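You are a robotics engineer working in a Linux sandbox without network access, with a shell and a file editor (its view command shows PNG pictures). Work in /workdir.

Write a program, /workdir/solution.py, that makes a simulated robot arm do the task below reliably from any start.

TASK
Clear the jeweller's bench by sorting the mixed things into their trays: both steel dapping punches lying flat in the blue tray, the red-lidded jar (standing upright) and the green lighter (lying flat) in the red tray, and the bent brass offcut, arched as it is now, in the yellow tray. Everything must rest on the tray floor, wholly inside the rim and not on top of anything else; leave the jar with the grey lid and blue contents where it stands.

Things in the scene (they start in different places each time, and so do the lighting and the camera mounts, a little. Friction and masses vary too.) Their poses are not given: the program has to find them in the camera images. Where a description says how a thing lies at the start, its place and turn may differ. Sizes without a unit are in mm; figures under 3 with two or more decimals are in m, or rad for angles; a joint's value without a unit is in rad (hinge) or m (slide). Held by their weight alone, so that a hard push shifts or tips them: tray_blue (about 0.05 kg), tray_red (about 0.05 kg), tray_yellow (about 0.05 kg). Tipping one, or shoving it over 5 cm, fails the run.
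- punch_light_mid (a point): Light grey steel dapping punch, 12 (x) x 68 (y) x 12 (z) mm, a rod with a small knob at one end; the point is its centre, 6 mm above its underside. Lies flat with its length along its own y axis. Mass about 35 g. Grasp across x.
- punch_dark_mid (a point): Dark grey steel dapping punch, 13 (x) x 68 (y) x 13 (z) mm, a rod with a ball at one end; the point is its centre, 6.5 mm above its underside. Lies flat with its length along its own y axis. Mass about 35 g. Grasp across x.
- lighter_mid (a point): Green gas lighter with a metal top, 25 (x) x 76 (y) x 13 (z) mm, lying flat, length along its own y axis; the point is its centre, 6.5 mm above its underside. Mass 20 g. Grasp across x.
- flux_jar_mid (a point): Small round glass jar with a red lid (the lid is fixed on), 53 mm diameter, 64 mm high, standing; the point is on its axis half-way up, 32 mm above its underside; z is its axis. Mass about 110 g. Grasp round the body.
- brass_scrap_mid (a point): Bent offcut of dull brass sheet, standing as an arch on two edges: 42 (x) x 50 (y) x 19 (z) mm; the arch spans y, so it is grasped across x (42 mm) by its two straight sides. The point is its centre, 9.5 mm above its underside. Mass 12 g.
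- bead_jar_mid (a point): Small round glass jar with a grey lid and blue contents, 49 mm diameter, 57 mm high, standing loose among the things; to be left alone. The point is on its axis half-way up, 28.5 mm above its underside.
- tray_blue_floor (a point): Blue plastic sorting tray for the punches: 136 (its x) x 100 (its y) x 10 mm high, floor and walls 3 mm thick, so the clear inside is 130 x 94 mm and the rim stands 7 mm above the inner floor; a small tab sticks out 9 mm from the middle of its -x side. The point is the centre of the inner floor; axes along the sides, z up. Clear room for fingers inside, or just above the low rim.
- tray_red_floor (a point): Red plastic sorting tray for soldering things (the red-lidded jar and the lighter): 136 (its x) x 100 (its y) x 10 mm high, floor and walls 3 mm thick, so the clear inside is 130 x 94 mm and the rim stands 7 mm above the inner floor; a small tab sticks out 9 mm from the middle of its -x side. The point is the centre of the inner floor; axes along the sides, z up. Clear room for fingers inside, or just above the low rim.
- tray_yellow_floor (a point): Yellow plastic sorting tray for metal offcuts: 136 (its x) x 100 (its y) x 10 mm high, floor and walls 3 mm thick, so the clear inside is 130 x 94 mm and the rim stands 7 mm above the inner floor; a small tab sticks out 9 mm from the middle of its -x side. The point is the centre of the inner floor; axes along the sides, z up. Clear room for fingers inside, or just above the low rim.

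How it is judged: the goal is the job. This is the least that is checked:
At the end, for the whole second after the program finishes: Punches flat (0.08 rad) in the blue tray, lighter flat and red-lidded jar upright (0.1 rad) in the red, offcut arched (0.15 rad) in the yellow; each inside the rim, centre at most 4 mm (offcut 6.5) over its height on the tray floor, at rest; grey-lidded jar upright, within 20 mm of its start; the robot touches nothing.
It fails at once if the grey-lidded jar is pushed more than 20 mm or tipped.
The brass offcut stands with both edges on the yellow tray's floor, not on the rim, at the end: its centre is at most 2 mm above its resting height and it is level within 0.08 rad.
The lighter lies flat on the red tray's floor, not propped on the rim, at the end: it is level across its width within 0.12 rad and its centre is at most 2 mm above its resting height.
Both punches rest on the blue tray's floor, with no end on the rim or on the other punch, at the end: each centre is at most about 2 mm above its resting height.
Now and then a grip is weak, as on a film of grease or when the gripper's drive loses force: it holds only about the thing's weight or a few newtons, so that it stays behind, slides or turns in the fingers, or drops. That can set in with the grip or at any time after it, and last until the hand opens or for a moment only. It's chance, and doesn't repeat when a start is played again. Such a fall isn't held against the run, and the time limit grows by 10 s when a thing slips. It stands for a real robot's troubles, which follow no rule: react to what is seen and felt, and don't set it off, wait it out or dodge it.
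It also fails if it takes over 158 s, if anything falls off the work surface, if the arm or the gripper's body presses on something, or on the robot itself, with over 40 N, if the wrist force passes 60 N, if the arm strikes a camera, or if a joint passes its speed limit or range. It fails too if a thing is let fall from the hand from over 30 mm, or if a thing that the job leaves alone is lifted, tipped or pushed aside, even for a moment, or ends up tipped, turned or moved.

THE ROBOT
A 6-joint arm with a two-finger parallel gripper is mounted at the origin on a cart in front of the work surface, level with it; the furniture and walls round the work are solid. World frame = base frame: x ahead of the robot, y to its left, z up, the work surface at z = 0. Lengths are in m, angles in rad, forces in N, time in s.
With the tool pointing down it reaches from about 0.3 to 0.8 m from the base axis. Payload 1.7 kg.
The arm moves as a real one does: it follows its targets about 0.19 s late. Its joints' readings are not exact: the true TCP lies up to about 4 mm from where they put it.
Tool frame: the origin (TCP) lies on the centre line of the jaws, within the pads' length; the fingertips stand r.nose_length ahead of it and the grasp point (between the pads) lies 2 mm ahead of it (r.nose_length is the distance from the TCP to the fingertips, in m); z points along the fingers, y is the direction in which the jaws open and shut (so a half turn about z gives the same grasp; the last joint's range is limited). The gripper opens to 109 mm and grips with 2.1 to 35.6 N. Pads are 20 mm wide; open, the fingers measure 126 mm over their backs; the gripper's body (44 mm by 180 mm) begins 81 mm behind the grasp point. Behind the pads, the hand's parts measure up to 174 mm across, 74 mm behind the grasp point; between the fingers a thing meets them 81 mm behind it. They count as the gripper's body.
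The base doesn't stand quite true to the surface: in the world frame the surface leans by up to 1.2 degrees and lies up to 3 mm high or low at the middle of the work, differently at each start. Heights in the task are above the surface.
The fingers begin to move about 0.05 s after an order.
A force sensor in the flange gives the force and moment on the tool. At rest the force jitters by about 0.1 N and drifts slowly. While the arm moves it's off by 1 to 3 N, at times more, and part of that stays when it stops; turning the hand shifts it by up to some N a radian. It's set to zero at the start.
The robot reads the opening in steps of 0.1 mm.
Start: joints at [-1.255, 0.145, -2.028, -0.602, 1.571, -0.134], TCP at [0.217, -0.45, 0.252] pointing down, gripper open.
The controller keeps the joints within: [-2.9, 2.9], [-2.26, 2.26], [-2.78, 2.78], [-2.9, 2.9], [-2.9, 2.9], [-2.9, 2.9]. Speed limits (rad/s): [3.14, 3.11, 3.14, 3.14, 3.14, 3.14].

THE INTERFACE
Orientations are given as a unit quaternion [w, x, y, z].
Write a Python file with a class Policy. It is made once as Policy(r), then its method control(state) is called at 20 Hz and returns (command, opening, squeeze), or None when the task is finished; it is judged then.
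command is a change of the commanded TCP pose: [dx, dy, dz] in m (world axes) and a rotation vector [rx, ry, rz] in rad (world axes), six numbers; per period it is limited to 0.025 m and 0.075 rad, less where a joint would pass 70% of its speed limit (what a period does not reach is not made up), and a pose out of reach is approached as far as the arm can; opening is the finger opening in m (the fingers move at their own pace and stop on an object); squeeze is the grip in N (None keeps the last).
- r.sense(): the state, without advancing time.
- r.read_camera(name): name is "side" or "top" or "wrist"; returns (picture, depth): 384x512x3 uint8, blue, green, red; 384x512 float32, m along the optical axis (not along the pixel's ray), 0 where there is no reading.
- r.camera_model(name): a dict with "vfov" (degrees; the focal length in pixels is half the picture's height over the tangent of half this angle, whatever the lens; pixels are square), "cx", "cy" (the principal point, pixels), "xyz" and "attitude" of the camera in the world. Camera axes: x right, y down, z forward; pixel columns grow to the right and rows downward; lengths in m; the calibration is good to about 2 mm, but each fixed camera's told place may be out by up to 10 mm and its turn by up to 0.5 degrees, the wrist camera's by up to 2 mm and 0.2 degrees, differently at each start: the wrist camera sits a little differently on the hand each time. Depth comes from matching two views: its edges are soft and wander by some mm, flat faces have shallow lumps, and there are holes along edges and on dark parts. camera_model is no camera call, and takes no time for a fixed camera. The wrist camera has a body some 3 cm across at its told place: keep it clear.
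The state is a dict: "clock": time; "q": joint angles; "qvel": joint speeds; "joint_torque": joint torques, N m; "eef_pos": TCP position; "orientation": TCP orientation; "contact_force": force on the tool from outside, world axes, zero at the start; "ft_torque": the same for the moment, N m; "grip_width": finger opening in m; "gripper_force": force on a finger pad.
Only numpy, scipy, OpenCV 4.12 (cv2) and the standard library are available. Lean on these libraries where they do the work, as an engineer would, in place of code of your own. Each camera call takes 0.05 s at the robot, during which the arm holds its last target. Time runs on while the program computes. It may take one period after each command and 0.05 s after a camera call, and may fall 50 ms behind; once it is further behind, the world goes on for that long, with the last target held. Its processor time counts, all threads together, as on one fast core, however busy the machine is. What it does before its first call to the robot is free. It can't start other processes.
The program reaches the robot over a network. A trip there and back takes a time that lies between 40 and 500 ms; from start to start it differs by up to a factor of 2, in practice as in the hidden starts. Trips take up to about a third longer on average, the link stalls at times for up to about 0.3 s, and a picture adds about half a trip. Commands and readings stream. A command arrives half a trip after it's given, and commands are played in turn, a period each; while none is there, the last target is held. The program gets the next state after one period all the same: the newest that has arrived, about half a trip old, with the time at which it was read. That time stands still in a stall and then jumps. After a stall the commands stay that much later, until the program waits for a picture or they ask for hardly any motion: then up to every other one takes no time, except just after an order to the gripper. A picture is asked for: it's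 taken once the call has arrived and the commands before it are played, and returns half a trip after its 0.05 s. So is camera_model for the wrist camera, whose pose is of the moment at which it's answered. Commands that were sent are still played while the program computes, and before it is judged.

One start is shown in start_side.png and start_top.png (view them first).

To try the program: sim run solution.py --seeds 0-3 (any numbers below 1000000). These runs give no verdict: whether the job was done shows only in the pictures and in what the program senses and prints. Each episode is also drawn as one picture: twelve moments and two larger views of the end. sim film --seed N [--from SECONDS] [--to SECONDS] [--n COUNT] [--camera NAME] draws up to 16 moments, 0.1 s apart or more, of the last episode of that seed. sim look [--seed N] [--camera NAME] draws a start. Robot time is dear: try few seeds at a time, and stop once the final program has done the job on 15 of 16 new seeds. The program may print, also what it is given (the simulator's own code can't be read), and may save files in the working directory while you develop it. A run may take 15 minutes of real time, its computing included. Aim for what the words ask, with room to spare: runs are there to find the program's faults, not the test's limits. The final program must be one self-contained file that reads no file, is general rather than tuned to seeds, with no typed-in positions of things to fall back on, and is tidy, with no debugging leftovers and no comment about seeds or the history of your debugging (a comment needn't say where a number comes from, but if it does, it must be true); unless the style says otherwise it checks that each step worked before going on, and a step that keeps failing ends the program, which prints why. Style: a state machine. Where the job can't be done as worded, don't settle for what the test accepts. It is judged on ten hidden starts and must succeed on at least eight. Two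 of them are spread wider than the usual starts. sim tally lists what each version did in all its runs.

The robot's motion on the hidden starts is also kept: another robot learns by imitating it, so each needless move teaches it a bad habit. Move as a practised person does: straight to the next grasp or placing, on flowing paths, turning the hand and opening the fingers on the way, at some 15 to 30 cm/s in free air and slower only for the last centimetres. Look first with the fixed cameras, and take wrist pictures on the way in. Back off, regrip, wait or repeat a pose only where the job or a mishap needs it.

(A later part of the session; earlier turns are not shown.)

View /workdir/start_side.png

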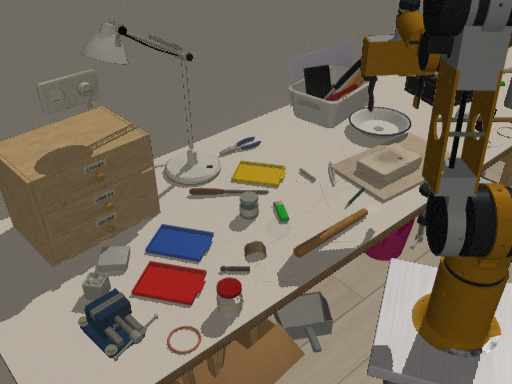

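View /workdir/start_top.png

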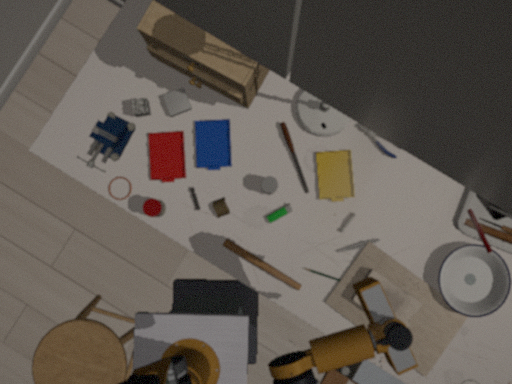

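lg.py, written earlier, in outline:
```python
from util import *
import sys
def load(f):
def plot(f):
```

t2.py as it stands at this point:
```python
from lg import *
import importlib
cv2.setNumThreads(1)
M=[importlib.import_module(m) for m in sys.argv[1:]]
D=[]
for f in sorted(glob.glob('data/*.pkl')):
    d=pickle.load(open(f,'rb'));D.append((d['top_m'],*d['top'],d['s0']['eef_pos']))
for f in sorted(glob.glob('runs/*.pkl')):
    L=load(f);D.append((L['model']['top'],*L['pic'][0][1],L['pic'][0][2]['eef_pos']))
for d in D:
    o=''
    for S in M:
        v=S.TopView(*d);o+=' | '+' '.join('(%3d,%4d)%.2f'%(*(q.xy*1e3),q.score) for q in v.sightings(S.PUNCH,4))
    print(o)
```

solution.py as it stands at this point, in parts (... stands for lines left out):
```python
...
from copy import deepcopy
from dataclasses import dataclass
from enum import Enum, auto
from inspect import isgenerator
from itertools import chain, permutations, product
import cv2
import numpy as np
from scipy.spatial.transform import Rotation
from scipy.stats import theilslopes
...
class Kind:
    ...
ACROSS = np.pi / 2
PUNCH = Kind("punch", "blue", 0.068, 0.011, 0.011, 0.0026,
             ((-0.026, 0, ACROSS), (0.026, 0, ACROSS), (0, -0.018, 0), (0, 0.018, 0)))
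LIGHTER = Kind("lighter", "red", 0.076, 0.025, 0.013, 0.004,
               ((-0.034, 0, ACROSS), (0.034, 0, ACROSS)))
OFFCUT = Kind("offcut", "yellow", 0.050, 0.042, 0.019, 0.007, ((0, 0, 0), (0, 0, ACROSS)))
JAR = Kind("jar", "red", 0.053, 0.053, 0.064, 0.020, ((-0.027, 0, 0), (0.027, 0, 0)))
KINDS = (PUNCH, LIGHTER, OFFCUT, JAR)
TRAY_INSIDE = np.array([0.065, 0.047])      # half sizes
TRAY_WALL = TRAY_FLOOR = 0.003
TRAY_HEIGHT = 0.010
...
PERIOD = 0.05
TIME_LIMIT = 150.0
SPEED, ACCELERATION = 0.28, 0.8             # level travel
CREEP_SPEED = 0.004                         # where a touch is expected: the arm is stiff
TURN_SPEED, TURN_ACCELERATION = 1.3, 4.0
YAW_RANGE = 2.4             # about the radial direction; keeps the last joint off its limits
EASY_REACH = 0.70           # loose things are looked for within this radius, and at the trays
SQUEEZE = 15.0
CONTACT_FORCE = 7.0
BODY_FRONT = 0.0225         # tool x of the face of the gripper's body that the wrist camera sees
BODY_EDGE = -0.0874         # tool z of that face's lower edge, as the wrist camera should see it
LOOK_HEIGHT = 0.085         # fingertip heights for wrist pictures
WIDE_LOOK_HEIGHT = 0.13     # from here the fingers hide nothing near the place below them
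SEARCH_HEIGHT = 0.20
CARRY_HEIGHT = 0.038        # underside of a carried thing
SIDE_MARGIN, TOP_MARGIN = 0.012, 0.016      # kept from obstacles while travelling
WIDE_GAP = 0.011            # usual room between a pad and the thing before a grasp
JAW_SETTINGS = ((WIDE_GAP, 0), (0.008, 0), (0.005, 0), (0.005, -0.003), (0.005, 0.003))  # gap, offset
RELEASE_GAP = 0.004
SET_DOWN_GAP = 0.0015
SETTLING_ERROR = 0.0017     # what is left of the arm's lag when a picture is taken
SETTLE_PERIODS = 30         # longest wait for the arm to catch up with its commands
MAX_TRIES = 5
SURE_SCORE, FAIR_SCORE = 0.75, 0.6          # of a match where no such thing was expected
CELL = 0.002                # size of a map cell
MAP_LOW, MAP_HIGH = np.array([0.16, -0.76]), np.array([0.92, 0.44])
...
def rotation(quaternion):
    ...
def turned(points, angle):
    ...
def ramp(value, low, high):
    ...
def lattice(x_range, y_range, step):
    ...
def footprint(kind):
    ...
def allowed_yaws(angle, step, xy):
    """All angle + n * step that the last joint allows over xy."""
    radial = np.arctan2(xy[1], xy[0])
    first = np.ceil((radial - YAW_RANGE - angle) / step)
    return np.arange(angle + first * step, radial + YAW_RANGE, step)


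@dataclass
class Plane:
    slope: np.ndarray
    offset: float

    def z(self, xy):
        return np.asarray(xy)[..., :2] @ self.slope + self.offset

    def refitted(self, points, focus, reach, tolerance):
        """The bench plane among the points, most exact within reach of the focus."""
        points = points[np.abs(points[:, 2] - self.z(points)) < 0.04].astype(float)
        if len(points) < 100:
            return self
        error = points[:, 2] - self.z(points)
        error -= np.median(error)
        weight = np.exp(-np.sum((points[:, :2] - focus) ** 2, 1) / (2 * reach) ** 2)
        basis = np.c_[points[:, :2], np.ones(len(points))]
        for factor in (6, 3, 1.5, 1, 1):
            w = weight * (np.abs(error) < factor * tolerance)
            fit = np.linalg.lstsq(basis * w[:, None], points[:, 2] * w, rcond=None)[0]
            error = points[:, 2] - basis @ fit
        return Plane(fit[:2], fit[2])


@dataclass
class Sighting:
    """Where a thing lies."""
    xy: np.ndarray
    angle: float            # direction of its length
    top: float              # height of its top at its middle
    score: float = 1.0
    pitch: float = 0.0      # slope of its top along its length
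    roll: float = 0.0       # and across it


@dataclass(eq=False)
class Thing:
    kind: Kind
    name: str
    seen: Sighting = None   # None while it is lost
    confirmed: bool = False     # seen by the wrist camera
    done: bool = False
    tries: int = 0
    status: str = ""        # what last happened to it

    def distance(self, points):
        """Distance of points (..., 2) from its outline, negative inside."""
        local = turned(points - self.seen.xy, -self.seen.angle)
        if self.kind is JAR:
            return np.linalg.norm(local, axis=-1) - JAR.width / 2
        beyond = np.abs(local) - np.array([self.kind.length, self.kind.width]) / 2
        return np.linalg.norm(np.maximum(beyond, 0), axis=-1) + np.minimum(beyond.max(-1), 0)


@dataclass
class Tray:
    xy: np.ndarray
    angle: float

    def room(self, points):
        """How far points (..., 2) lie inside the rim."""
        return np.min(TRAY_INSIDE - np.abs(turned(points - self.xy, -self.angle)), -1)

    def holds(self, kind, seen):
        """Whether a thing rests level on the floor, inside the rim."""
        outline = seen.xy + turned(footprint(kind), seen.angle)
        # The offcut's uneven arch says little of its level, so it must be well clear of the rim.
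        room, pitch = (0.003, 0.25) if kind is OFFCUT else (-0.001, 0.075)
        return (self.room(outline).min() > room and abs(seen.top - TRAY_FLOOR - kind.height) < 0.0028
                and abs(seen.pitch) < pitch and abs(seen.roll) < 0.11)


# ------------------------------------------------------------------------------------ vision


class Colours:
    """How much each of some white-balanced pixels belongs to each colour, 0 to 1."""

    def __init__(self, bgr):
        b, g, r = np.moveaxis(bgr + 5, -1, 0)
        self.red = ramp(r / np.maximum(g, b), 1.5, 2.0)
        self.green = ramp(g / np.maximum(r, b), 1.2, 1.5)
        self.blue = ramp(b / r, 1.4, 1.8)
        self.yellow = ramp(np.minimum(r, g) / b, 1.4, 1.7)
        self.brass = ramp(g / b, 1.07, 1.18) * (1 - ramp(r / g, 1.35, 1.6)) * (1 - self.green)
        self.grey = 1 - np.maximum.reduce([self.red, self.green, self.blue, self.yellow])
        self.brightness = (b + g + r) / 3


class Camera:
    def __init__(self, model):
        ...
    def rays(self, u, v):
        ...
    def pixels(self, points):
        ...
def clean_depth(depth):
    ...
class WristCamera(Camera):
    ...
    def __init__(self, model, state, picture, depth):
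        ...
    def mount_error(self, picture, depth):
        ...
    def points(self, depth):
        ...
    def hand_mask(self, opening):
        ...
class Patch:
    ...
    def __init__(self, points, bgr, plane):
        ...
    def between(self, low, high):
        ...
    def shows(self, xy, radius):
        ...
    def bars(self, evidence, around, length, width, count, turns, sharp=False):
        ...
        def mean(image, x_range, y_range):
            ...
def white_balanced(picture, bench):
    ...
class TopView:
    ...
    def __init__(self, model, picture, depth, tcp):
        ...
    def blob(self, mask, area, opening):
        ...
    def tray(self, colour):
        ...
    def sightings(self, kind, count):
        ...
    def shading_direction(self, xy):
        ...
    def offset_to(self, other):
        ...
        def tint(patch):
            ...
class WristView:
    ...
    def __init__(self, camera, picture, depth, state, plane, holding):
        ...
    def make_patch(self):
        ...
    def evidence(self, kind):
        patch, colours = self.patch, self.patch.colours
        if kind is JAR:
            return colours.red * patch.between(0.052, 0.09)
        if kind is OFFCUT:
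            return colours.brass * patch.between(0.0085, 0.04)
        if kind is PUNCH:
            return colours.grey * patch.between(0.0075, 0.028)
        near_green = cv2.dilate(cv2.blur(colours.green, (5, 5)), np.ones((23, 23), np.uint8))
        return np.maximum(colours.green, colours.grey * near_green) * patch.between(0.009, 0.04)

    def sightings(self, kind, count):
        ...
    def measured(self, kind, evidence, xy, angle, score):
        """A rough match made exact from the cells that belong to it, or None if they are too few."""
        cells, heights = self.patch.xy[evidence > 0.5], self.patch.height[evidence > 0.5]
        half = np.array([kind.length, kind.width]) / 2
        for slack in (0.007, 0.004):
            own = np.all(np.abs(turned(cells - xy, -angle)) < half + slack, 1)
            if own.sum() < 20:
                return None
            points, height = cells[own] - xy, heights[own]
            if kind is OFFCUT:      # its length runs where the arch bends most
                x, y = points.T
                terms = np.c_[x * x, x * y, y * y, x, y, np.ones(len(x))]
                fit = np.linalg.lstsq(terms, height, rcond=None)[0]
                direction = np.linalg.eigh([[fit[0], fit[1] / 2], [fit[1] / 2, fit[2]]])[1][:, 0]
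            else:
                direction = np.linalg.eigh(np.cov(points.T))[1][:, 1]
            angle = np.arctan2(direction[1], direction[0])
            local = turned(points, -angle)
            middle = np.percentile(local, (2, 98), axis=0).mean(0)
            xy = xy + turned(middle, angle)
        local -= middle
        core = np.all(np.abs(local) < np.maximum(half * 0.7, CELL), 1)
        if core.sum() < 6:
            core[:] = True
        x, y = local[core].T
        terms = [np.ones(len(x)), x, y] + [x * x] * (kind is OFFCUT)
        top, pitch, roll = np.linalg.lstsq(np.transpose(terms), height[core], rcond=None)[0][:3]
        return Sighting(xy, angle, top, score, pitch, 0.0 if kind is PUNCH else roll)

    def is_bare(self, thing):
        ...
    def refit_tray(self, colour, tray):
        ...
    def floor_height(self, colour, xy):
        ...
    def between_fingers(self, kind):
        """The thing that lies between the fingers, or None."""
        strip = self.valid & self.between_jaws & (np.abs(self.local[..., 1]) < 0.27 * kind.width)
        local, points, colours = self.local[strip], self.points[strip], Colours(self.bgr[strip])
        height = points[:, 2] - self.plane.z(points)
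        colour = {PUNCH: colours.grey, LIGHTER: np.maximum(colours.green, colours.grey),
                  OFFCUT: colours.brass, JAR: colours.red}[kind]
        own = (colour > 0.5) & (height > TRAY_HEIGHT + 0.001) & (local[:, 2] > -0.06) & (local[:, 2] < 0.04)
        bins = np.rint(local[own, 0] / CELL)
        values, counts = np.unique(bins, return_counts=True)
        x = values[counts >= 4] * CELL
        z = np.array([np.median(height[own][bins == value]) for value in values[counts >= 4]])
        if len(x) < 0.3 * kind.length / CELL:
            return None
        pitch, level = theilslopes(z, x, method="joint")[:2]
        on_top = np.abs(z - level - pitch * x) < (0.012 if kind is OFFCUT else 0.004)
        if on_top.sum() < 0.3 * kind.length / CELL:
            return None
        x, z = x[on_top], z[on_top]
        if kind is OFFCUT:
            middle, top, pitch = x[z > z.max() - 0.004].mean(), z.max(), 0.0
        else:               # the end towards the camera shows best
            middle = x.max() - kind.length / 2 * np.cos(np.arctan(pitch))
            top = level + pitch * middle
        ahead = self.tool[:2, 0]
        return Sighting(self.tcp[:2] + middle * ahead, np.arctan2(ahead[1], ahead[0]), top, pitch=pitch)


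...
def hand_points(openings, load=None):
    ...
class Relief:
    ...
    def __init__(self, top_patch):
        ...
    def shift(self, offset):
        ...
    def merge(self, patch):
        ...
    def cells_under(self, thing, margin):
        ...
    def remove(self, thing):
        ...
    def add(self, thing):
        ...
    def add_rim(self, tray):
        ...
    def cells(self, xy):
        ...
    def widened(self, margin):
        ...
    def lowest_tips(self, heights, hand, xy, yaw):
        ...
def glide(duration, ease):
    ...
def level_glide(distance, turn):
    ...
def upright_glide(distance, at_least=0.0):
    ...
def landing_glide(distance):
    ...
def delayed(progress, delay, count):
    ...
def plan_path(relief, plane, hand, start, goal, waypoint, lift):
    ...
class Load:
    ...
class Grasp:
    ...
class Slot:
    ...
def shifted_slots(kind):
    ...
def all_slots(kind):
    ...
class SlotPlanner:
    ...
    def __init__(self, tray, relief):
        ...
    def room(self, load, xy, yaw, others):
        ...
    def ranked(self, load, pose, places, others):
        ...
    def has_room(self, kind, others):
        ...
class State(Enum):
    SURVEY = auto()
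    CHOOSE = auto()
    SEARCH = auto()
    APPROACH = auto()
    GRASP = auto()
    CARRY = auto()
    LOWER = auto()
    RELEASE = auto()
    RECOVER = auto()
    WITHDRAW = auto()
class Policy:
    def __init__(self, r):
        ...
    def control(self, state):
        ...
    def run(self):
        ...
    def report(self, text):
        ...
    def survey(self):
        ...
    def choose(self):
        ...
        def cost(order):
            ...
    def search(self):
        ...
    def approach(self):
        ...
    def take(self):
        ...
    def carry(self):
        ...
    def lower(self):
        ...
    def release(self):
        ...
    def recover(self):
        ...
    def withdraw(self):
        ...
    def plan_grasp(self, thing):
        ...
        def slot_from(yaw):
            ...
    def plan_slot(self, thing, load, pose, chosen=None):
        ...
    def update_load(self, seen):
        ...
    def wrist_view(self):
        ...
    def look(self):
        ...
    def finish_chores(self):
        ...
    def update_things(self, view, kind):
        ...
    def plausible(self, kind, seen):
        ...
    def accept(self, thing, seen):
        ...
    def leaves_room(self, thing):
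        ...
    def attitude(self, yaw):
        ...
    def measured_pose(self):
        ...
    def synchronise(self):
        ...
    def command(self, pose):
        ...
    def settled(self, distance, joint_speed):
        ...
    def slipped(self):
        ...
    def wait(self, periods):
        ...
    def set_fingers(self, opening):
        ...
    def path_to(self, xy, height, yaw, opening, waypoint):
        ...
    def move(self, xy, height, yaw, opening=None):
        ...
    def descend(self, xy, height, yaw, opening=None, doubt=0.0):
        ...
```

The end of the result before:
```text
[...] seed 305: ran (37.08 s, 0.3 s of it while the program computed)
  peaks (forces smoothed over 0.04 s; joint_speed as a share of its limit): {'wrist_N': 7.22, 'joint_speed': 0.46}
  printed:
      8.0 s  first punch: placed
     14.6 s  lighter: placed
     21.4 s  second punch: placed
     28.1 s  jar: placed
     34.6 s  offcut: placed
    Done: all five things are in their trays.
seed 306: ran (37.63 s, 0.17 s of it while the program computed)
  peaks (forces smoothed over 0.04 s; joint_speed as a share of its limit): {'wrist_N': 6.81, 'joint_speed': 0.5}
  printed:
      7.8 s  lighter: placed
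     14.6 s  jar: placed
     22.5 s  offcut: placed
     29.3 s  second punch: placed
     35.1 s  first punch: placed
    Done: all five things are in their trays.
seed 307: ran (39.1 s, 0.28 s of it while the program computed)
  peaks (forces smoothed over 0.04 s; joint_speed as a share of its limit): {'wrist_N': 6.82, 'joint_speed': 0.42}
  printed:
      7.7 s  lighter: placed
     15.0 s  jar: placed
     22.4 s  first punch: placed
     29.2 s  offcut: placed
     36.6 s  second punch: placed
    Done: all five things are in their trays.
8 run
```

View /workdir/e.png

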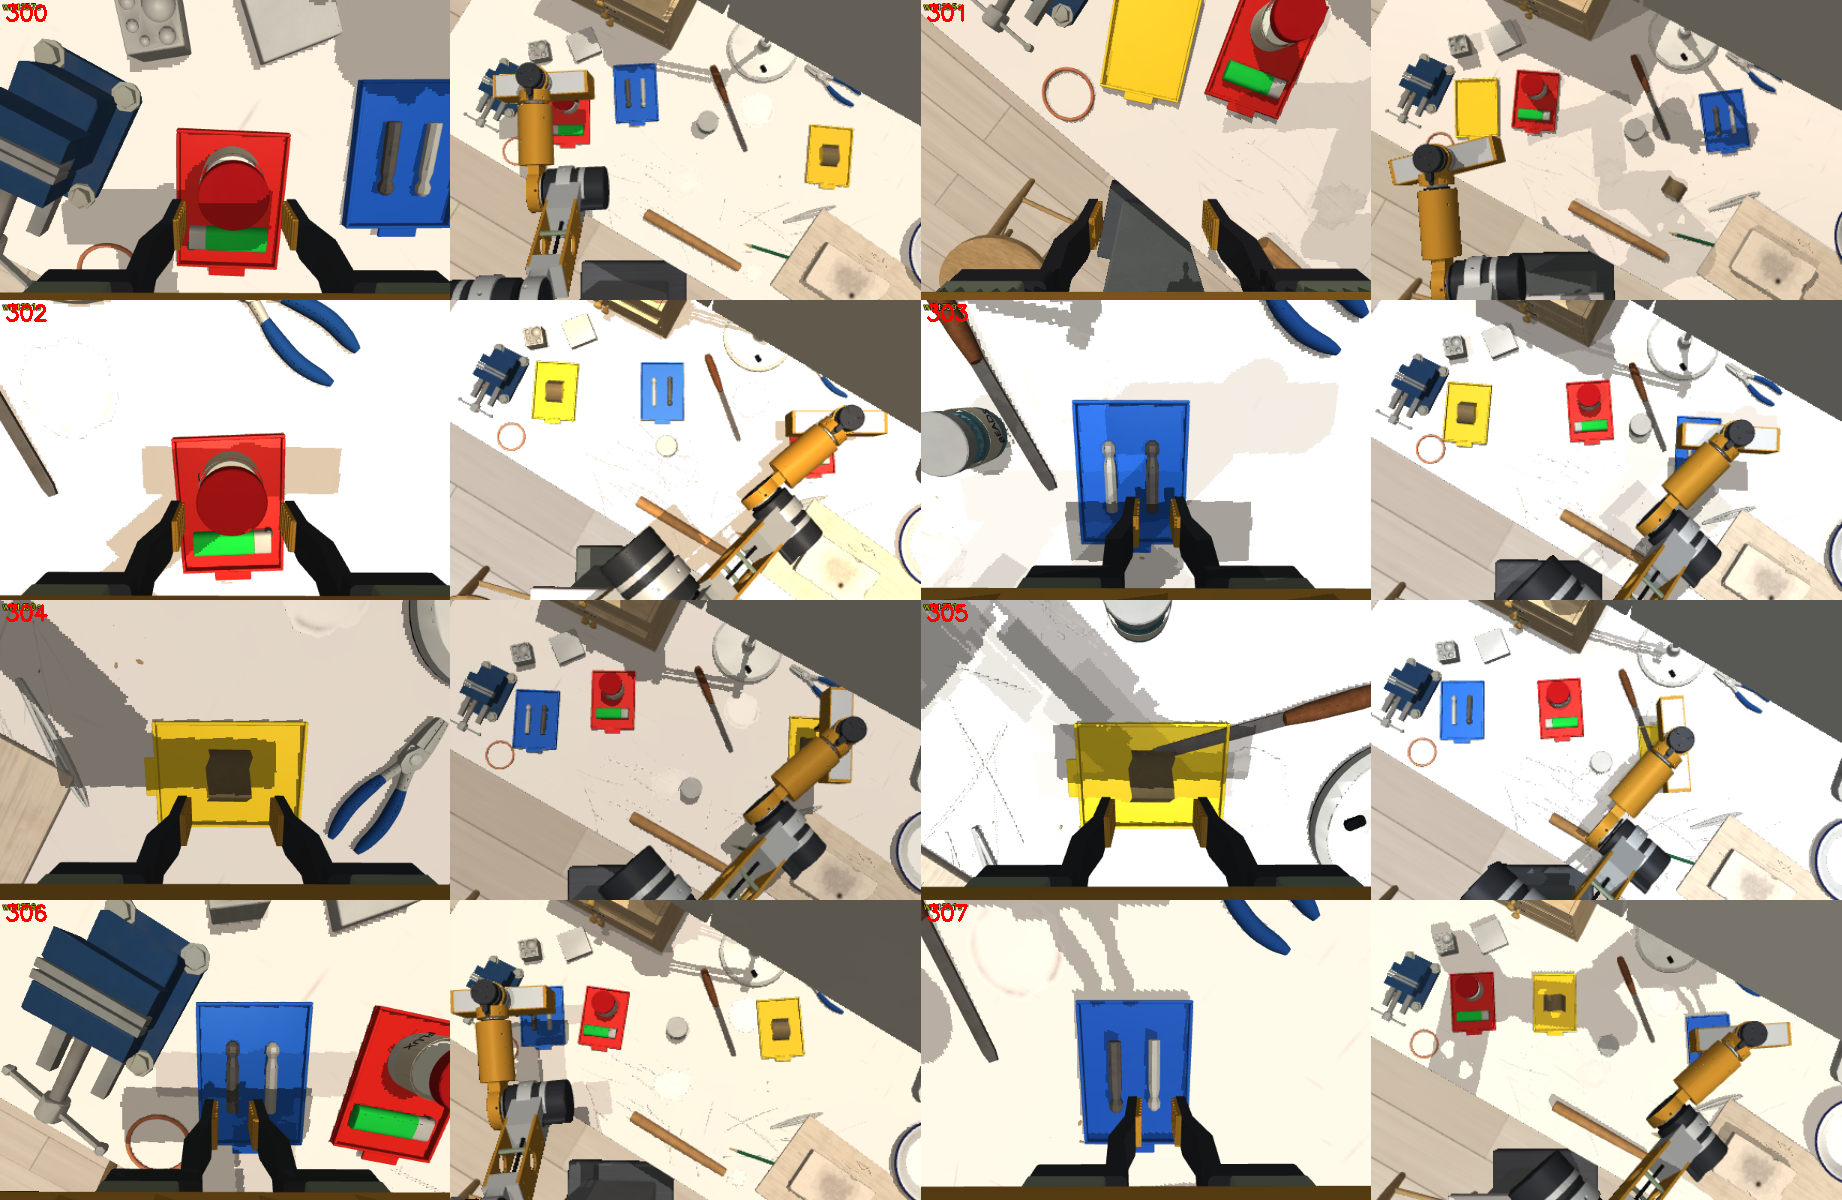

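```bash
cd /workdir; export OMP_NUM_THREADS=1 OPENBLAS_NUM_THREADS=1; cat solution.py tail.py > dev.py; sim run dev.py --seeds 301 | grep -v ' \. '; f=runs/$(ls -t runs | head -1); echo $f; python replay.py $f 45 a.png | grep -i offcut | cut -c1-250
cat > z9.py <<'E'
from lg import *
import solution as S
L=load(sys.argv[1]);n,p,a,b,st=L['pic'][1];cam=S.WristCamera(L['model']['wrist'],b,*p);pl=S.Plane(np.zeros(2),0);T=[]
for n,p,a,b,st in L['pic'][2:]:
    if st[1]!='offcut': continue
    w=S.WristView(cam,*p,b,pl,st[0]=='carry');pl=w.plane;w.make_patch();c=S.Colours(w.bgr)
    h=w.points[...,2]-pl.z(w.points)
    T.append(np.vstack([p[0],np.dstack([c.brass*255,np.clip(h*8000,0,255)*w.scene,(p[1]==0)*255]).astype(np.uint8)]))
cv2.imwrite('m.png',np.hstack(T[:4]))
E
python z9.py $f
```

View /workdir/m.png

```text
seed 301: ran (39.52 s, 0.17 s of it while the program computed)
  peaks (forces smoothed over 0.04 s; joint_speed as a share of its limit): {'wrist_N': 7.01, 'joint_speed': 0.55}
  printed:
    runs/r21211158.pkl
      2.2 s  offcut: not where it was expected
      8.7 s  lighter: placed top 0.1 pitch -0.007 room 7.9
     16.6 s  second punch: placed top 0.5 pitch 0.008 room 23.8
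     23.8 s  jar: placed top -0.1 pitch 0.000 room 13.1
     30.9 s  first punch: placed top -0.5 pitch 0.007 room 22.5
     32.7 s  offcut: not where it was expected
     32.7 s  offcut: searching
     38.1 s  offcut: not found
    Stopped: gave up on the offcut (not found).
seed 301 drawn, picture: /workdir/pics/film_83_301.png
1 run
runs/r21211158.pkl
[('first punch', (array([ 470., -146.]), 0.83)), ('second punch', (array([440., -52.]), 0.72)), ('lighter', (array([424.,  64.]), 0.96)), ('offcut', (array([ 384., -340.]), 0.81)), ('jar', (array([ 366.5, -228.5]), 1.0))]
2.2 offcut [([297.0, -197.0], 0.48, 24.3, 0.12, -0.04), ([250.0, -278.0], 0.42, 21.5, 0.11, -0.06)] -> [('off', None, '00')]
  2.2 s  offcut: not where it was expected
18.8 offcut [([390.0, -325.0], 0.99, 19.1, 0.04, -0.0), ([347.0, -111.0], 0.56, 25.9, 0.23, -0.0), ([283.0, -222.0], 0.43, 23.3, 0.18, -0.04)] -> [('off', [390.0, -325.0], '10')]
32.7 offcut [([329.0, -140.0], 0.49, 25.8, 0.08, -0.02), ([314.0, -167.0], 0.4, 24.9, 0.11, -0.01), ([297.0, -195.0], 0.39, 24.5, 0.07, -0.05)] -> [('off', [390.0, -325.0], '10')]
 32.7 s  offcut: not where it was expected
 32.7 s  offcut: searching
34.9 offcut [([303.0, -188.0], 0.44, 24.4, 0.11, -0.05), ([251.0, -277.0], 0.37, 20.6, -0.11, -0.06), ([285.0, -221.0], 0.36, 23.2, 0.1, -0.02)] -> [('off', None, '00')]
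36.9 offcut [] -> [('off', None, '00')]
38.1 offcut [] -> [('off', None, '00')]
 38.1 s  offcut: not found
Stopped: gave up on the offcut (not found).
```

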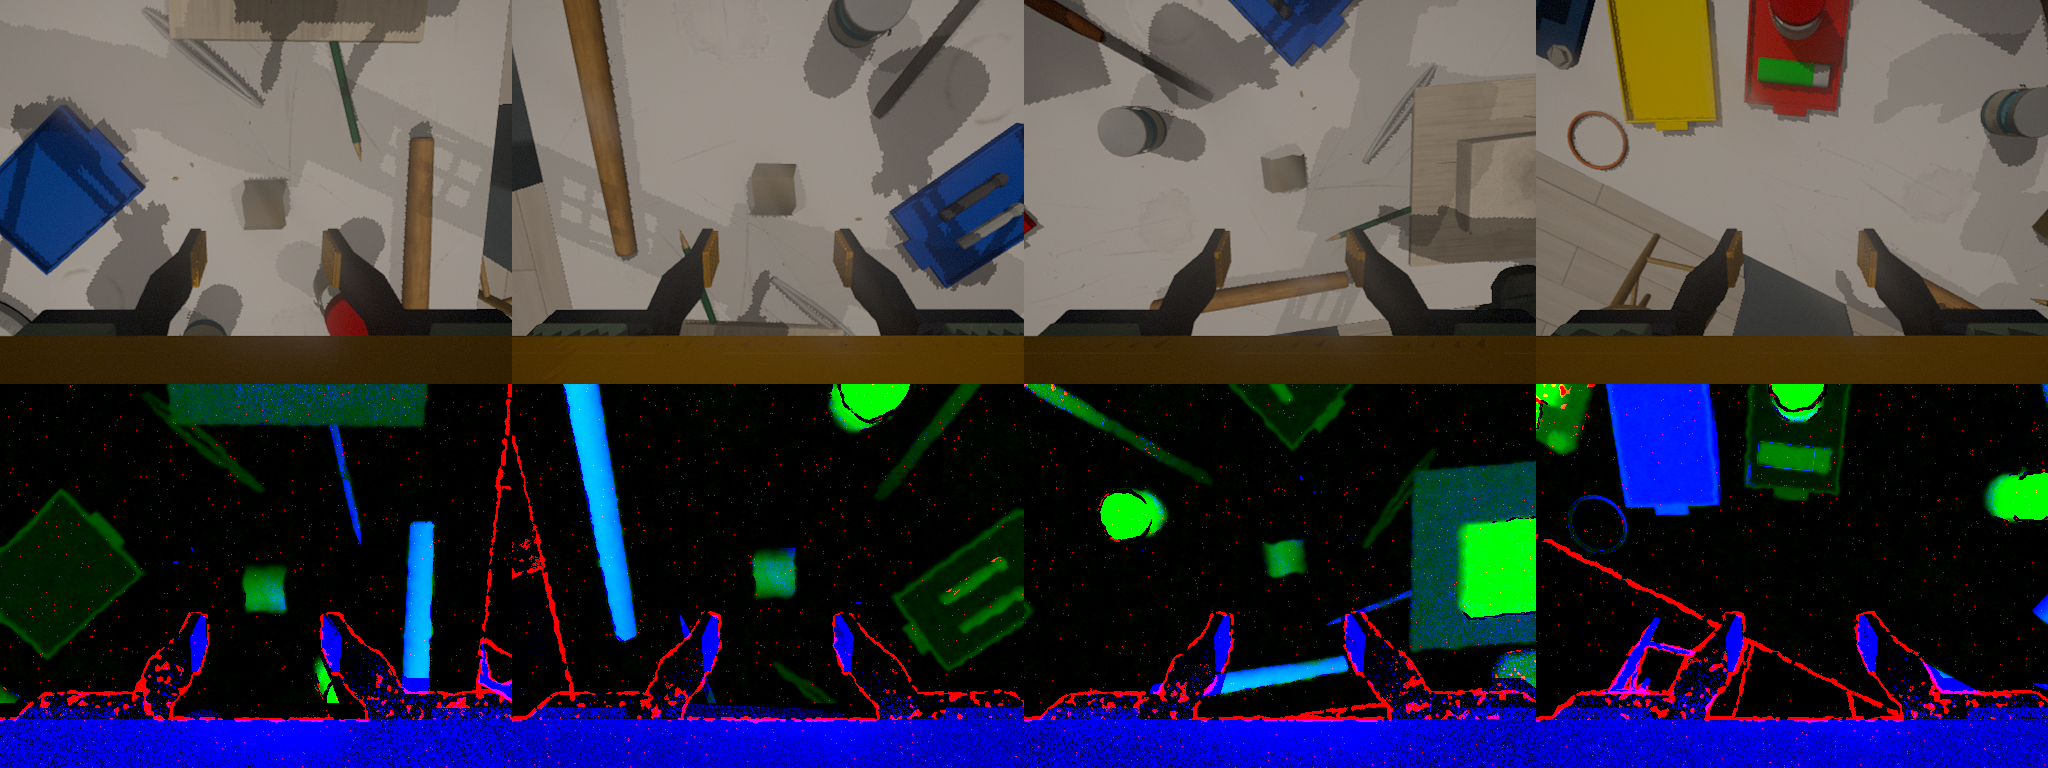

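```bash
cd /workdir; export OMP_NUM_THREADS=1 OPENBLAS_NUM_THREADS=1; cat > z10.py <<'E'
from lg import *
L=load(sys.argv[1]);T=[cv2.convertScaleAbs(p[0],alpha=1.5) for n,p,a,b,st in L['pic'][1:13]]
cv2.imwrite('m.png',np.vstack([np.hstack(T[i:i+4]) for i in (0,4,8)]))
E
python z10.py runs/r21211158.pkl
```

View /workdir/m.png

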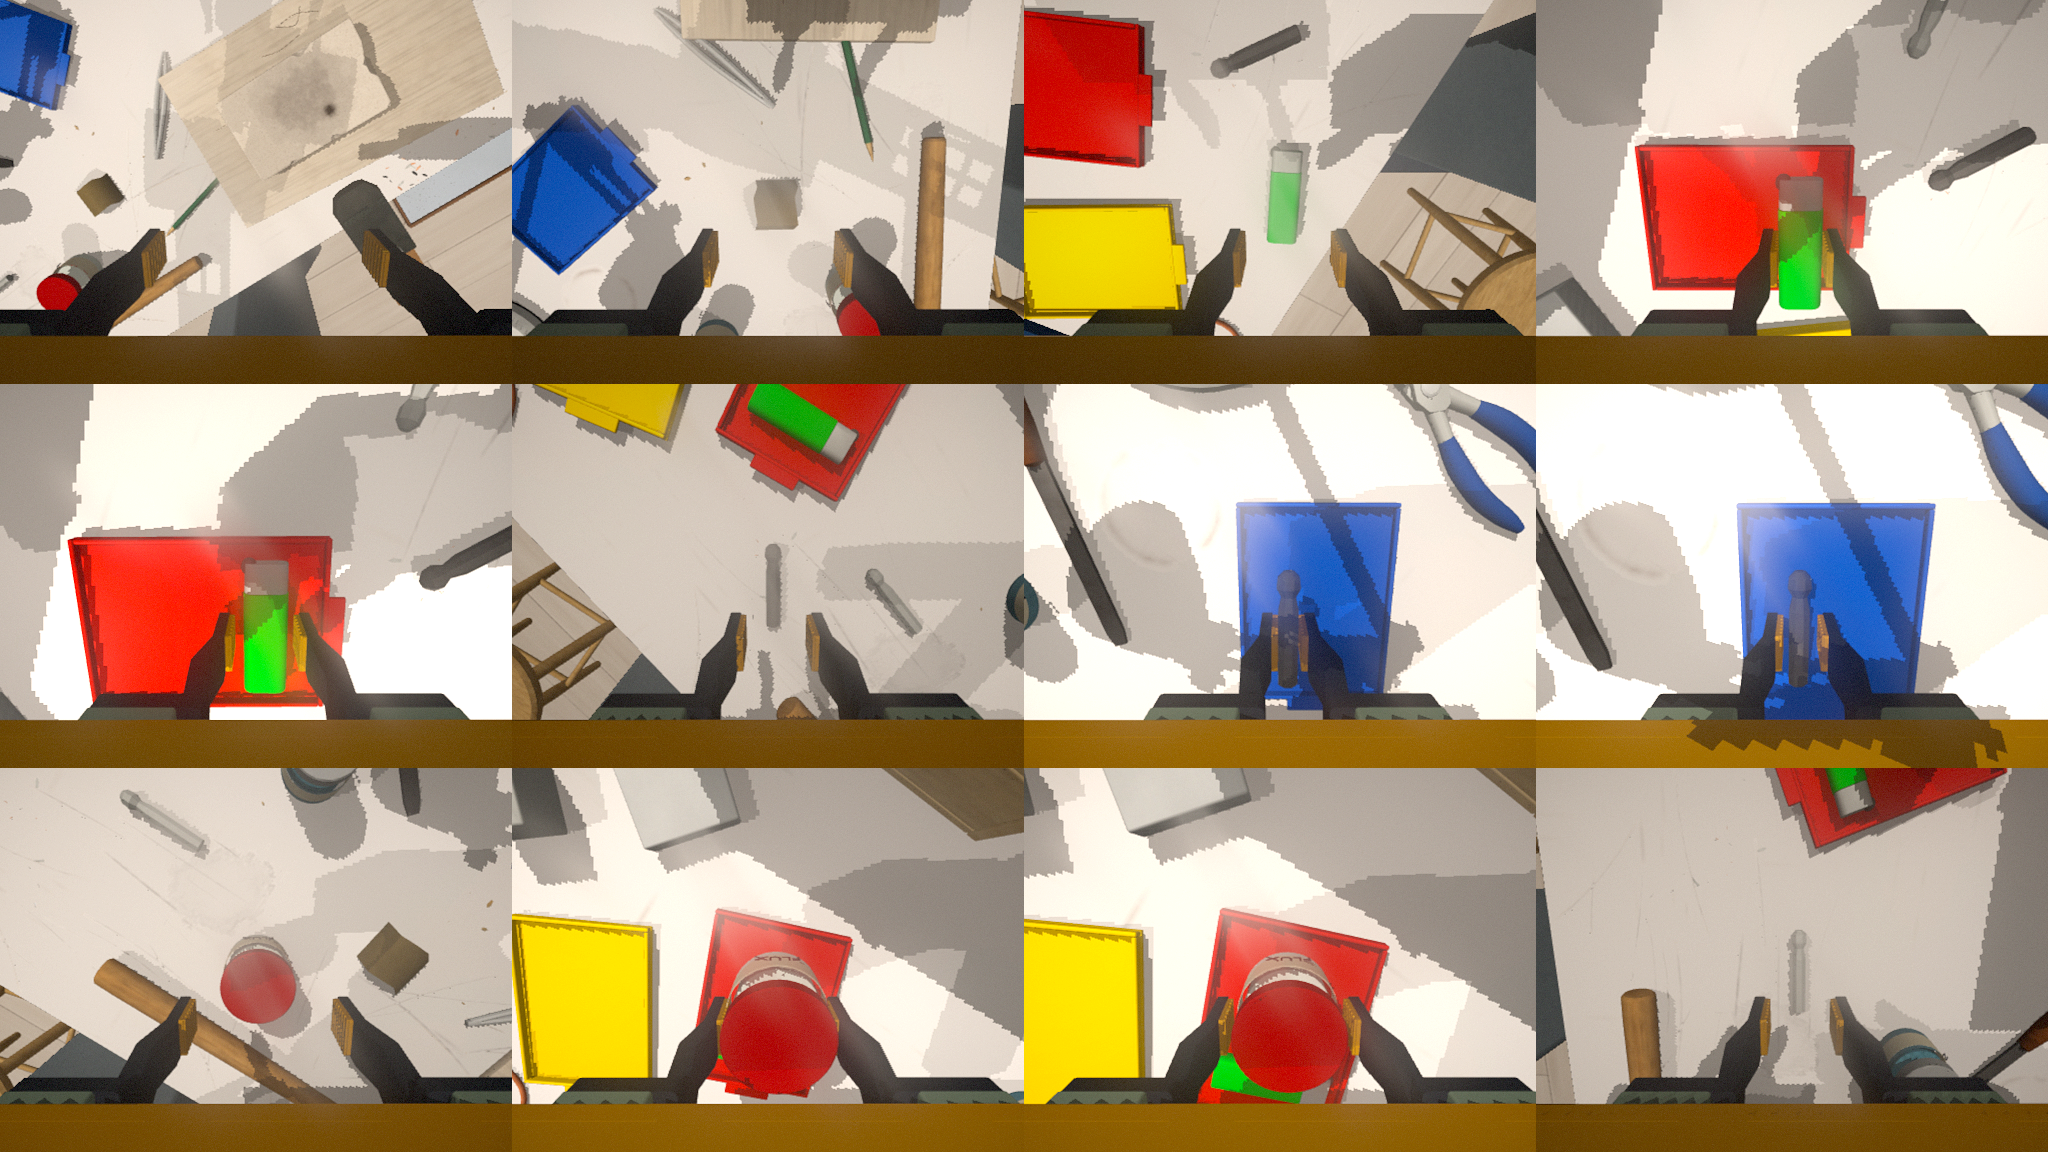

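```bash
cd /workdir; export OMP_NUM_THREADS=1 OPENBLAS_NUM_THREADS=1; cat > z11.py <<'E'
from lg import *
import solution as S
np.set_printoptions(suppress=True,linewidth=200,precision=2)
L=load('runs/r21211158.pkl');P=[p[1][0].astype(float) for p in L['pic']]
for i,(x,y),w in((2,(262,195),(330,200)),(3,(260,195),(320,200)),(9,(258,200),(200,190)),(9,(258,240),(200,190)),(9,(393,195),(200,190)),(4,(225,165),(100,100)),(7,(240,140),(100,60))):
    c=P[i][y-3:y+4,x-3:x+4].mean((0,1));b=P[i][w[1]-3:w[1]+4,w[0]-3:w[0]+4].mean((0,1));print(i,c/b*100)
D=[]
for f in sorted(glob.glob('data/*.pkl')):
    d=pickle.load(open(f,'rb'));D.append((d['top_m'],*d['top'],d['s0']['eef_pos']))
for f in sorted(glob.glob('runs/*.pkl'))[4:]:
    L=load(f);D.append((L['model']['top'],*L['pic'][0][1],L['pic'][0][2]['eef_pos']))
for d in D:
    v=S.TopView(*d);b,g,r=np.moveaxis(v.patch.bgr+5,-1,0);o=[]
    for c,q in(('blue',b/r),('red',r/np.maximum(g,b)),('yellow',np.minimum(r,g)/b)):
        m=v.tray(c).room(v.patch.xy)>.008;o.append(np.percentile(q[m&v.patch.known],(5,50)))
    print(*o)
cv2.imwrite('m.png',np.vstack([np.hstack([d[1] for d in D[i:i+4]]) for i in (5,9,13,21)]))
E
python z11.py
```

View /workdir/m.png

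```text
2 [53.44 58.3  61.12]
3 [50.16 88.   48.61]
9 [42.27 43.02 71.37]
9 [36.93 37.82 74.73]
9 [33.54 43.88 49.  ]
4 [ 49.46  52.93 134.11]
7 [90.19 59.22 49.6 ]
[3.46 3.92] [3.09 3.46] [2.31 2.43]
[3.39 4.01] [2.93 3.25] [2.27 2.38]
[2.59 2.81] [2.79 3.01] [2.4  2.53]
[2.28 2.42] [2.3  2.45] [2.06 2.15]
[3.41 4.01] [3.12 3.6 ] [2.45 2.6 ]
[2.59 2.85] [2.64 2.83] [2.3  2.41]
[2.52 2.69] [2.64 2.84] [2.44 2.58]
[3.28 3.69] [3.05 3.37] [2.29 2.45]
[2.27 2.37] [2.29 2.42] [1.96 2.04]
[2.26 2.4 ] [2.13 2.25] [1.68 1.73]
[1.4  3.18] [3.  3.4] [2.23 2.36]
[2.2  2.34] [2.53 2.76] [1.98 2.08]
[3.03 3.33] [3.18 3.51] [2.37 2.48]
[2.21 2.36] [2.87 3.17] [1.97 2.07]
[2.53 2.74] [2.79 3.07] [2.1  2.21]
[2.51 2.7 ] [2.96 3.35] [2.46 2.65]
[2.65 2.86] [2.79 3.02] [2.42 2.54]
[2.22 2.35] [2.27 2.41] [1.91 2.  ]
[2.61 2.79] [2.7  2.92] [2.26 2.37]
[3.01 3.4 ] [2.88 3.18] [2.34 2.48]
[2.24 2.37] [2.29 2.43] [2.24 2.34]
[2.29 2.41] [2.32 2.51] [2.03 2.14]
[2.9  3.32] [3.37 4.16] [2.51 2.72]
[2.85 3.1 ] [2.72 2.93] [2.42 2.61]
[3.17 3.97] [3.2  3.68] [2.4  2.55]
```

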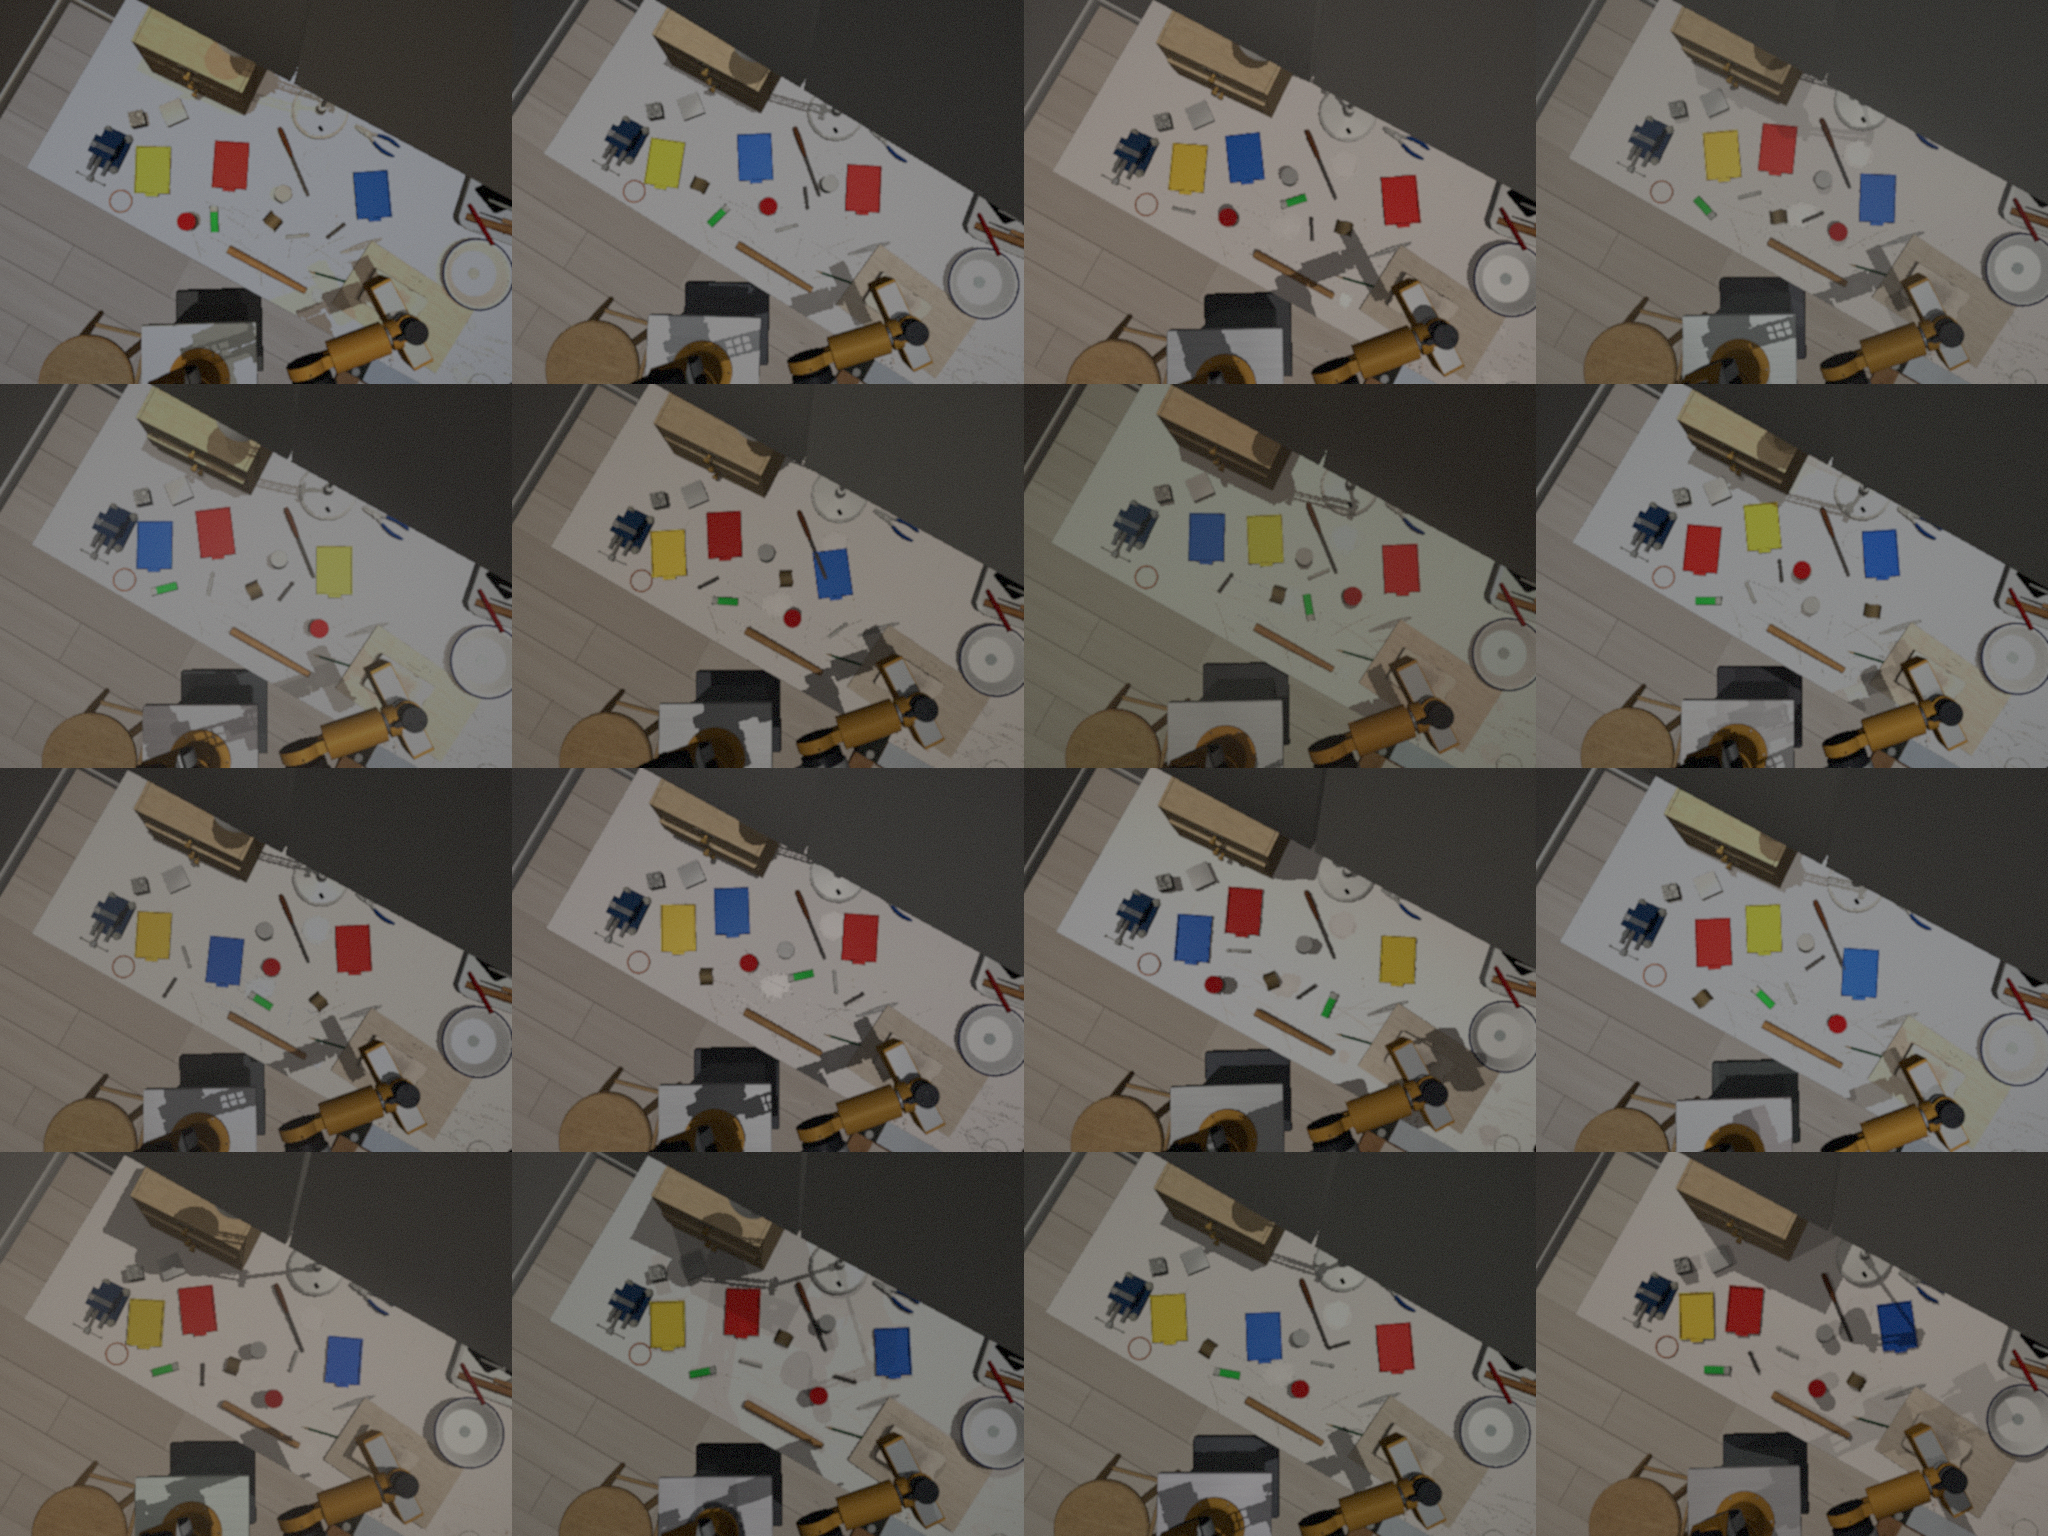

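```bash
cd /workdir; export OMP_NUM_THREADS=1 OPENBLAS_NUM_THREADS=1; cp solution.py sol_c.py
python - <<'E'
s=open('solution.py').read()
def rep(a,b):
    global s
    assert s.count(a)==1,a
    s=s.replace(a,b)
rep('''    """How much each of some white-balanced pixels belongs to each colour, 0 to 1."""
''','''    """How much each of some white-balanced pixels belongs to each colour, 0 to 1.

    Haze on a lens pales the colours and coloured light tints steel, so a faint tint counts both
    as its colour and as grey.
    """
''')
rep("""        self.red = ramp(r / np.maximum(g, b), 1.5, 2.0)
        self.green = ramp(g / np.maximum(r, b), 1.2, 1.5)
        self.blue = ramp(b / r, 1.4, 1.8)
        self.yellow = ramp(np.minimum(r, g) / b, 1.4, 1.7)
""","""        red, green, blue, yellow = r / np.maximum(g, b), g / np.maximum(r, b), b / r, np.minimum(r, g) / b
        orange = ramp((g - b) / np.maximum(r - b, 1), 0.2, 0.35)
        self.red = ramp(red, 1.15, 1.4) * (1 - orange)
        self.green = ramp(green, 1.12, 1.35)
        self.blue = ramp(blue, 1.25, 1.55)
        self.yellow = ramp(yellow, 1.25, 1.55)
""")
rep("""np.maximum.reduce([self.red, self.green, self.blue, self.yellow])""",
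"""np.maximum.reduce([ramp(red, 1.5, 2.0), ramp(green, 1.2, 1.5),
                                           ramp(blue, 1.4, 1.8), ramp(yellow, 1.4, 1.7)])""")
rep("return colours.brass * patch.between(0.0085, 0.04)","return np.maximum(colours.brass, colours.grey) * patch.between(0.0085, 0.04)")
rep("OFFCUT: colours.brass, JAR","OFFCUT: np.maximum(colours.brass, colours.grey), JAR")
rep("""        top, pitch, roll = np.linalg.lstsq(np.transpose(terms), height[core], rcond=None)[0][:3]
""","""        top, pitch, roll, *bend = np.linalg.lstsq(np.transpose(terms), height[core], rcond=None)[0]
        self.bends=getattr(self,'bends',{});self.bends[float(score)]=bend
""")
open('solution.py','w').write(s)
E
cat > z12.py <<'E'
from lg import *
import solution as S
cv2.setNumThreads(1)
for f in sorted(glob.glob('runs/*.pkl')):
  L=load(f);n,p,a,b,st=L['pic'][1];cam=S.WristCamera(L['model']['wrist'],b,*p);pl=S.Plane(np.zeros(2),0);R={};print(f)
  for n,p,a,b,st in L['pic'][2:]:
    if st[0]=='release': continue
    w=S.WristView(cam,*p,b,pl,st[0]=='carry');pl=w.plane;w.make_patch();k=S.OFFCUT
    for q in w.sightings(k,5):
        key=next((c for c in R if np.hypot(c[0]-q.xy[0]*1e3,c[1]-q.xy[1]*1e3)<20),(round(q.xy[0]*1e3),round(q.xy[1]*1e3)))
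        R.setdefault(key,[]).append((q.score,q.top*1e3,w.bends[float(q.score)][0]))
  for k in sorted(R):
    if max(R[k])[0]>.55: print('   ',k,*['%.2f/%.0f/%.0f'%x for x in R[k]])
E
python z12.py
```

```text
runs/r18965080.pkl
    (334, -493) 0.63/9/-0 0.46/9/-1 0.56/9/-0
    (346, -109) 0.57/26/-52 0.45/27/-56 0.48/27/-51
    (425, -116) 0.94/19/-22 0.95/19/-19
    (530, -33) 0.89/19/-18 0.95/19/-18
    (602, 45) 0.97/22/-20 0.99/22/-19 0.94/22/-19 0.97/22/-19 0.94/22/-18
    (678, -351) 0.59/21/-29
runs/r18965195.pkl
    (420, -336) 0.95/19/-19 0.95/19/-18 0.98/19/-19
    (598, 71) 0.46/21/-33 0.95/22/-19 0.92/22/-19 0.94/22/-19 0.91/22/-20 0.96/22/-18 0.47/22/-29 0.67/22/-20
    (692, -383) 0.58/22/-6
    (733, 43) 0.52/21/-11 0.42/21/-41 0.50/21/-16 0.70/21/-1 0.68/21/-9 0.52/21/-1
runs/r18965494.pkl
    (404, -384) 0.95/19/-20
    (594, -105) 0.93/20/-19
    (632, -106) 0.74/20/-17 0.94/21/-18
    (638, -58) 0.96/22/-18 0.97/22/-19 0.91/22/-20 0.87/22/-18
    (639, -36) 0.54/12/2 0.91/22/-19
    (640, -263) 0.56/17/-78 0.35/16/-93
    (672, -252) 0.36/20/-79 0.57/19/-81 0.54/19/-70
runs/r18966064.pkl
    (337, -501) 0.61/9/-0 0.50/9/-0
    (473, -147) 0.89/19/-25 0.95/18/-18 0.36/16/-87 1.00/19/-20 0.99/19/-20
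    (511, -358) 0.79/21/-19 0.96/22/-19
    (523, -340) 0.52/19/-24 0.91/22/-18
runs/r19836313.pkl
    (390, -244) 0.94/19/-18
    (508, -390) 0.97/22/-20
runs/r20686192.pkl
    (465, -114) 0.95/18/-19 0.85/19/-18 0.97/19/-19 0.90/19/-20 0.93/19/-20 0.94/19/-19
runs/r20686194.pkl
    (345, -111) 0.44/26/-59 0.61/27/-46 0.47/26/-54
    (541, -197) 1.00/19/-20
    (589, 130) 0.95/22/-19
    (712, -417) 0.66/21/-21
runs/r20686195.pkl
    (501, 23) 0.99/19/-19
    (692, -396) 0.61/22/-14 0.57/22/-3
runs/r21211158.pkl
    (347, -111) 0.56/26/-48 0.58/26/-51
    (388, -327) 0.98/19/-21 1.00/19/-21 0.99/19/-20 1.00/19/-20
    (740, 59) 0.59/21/0
```

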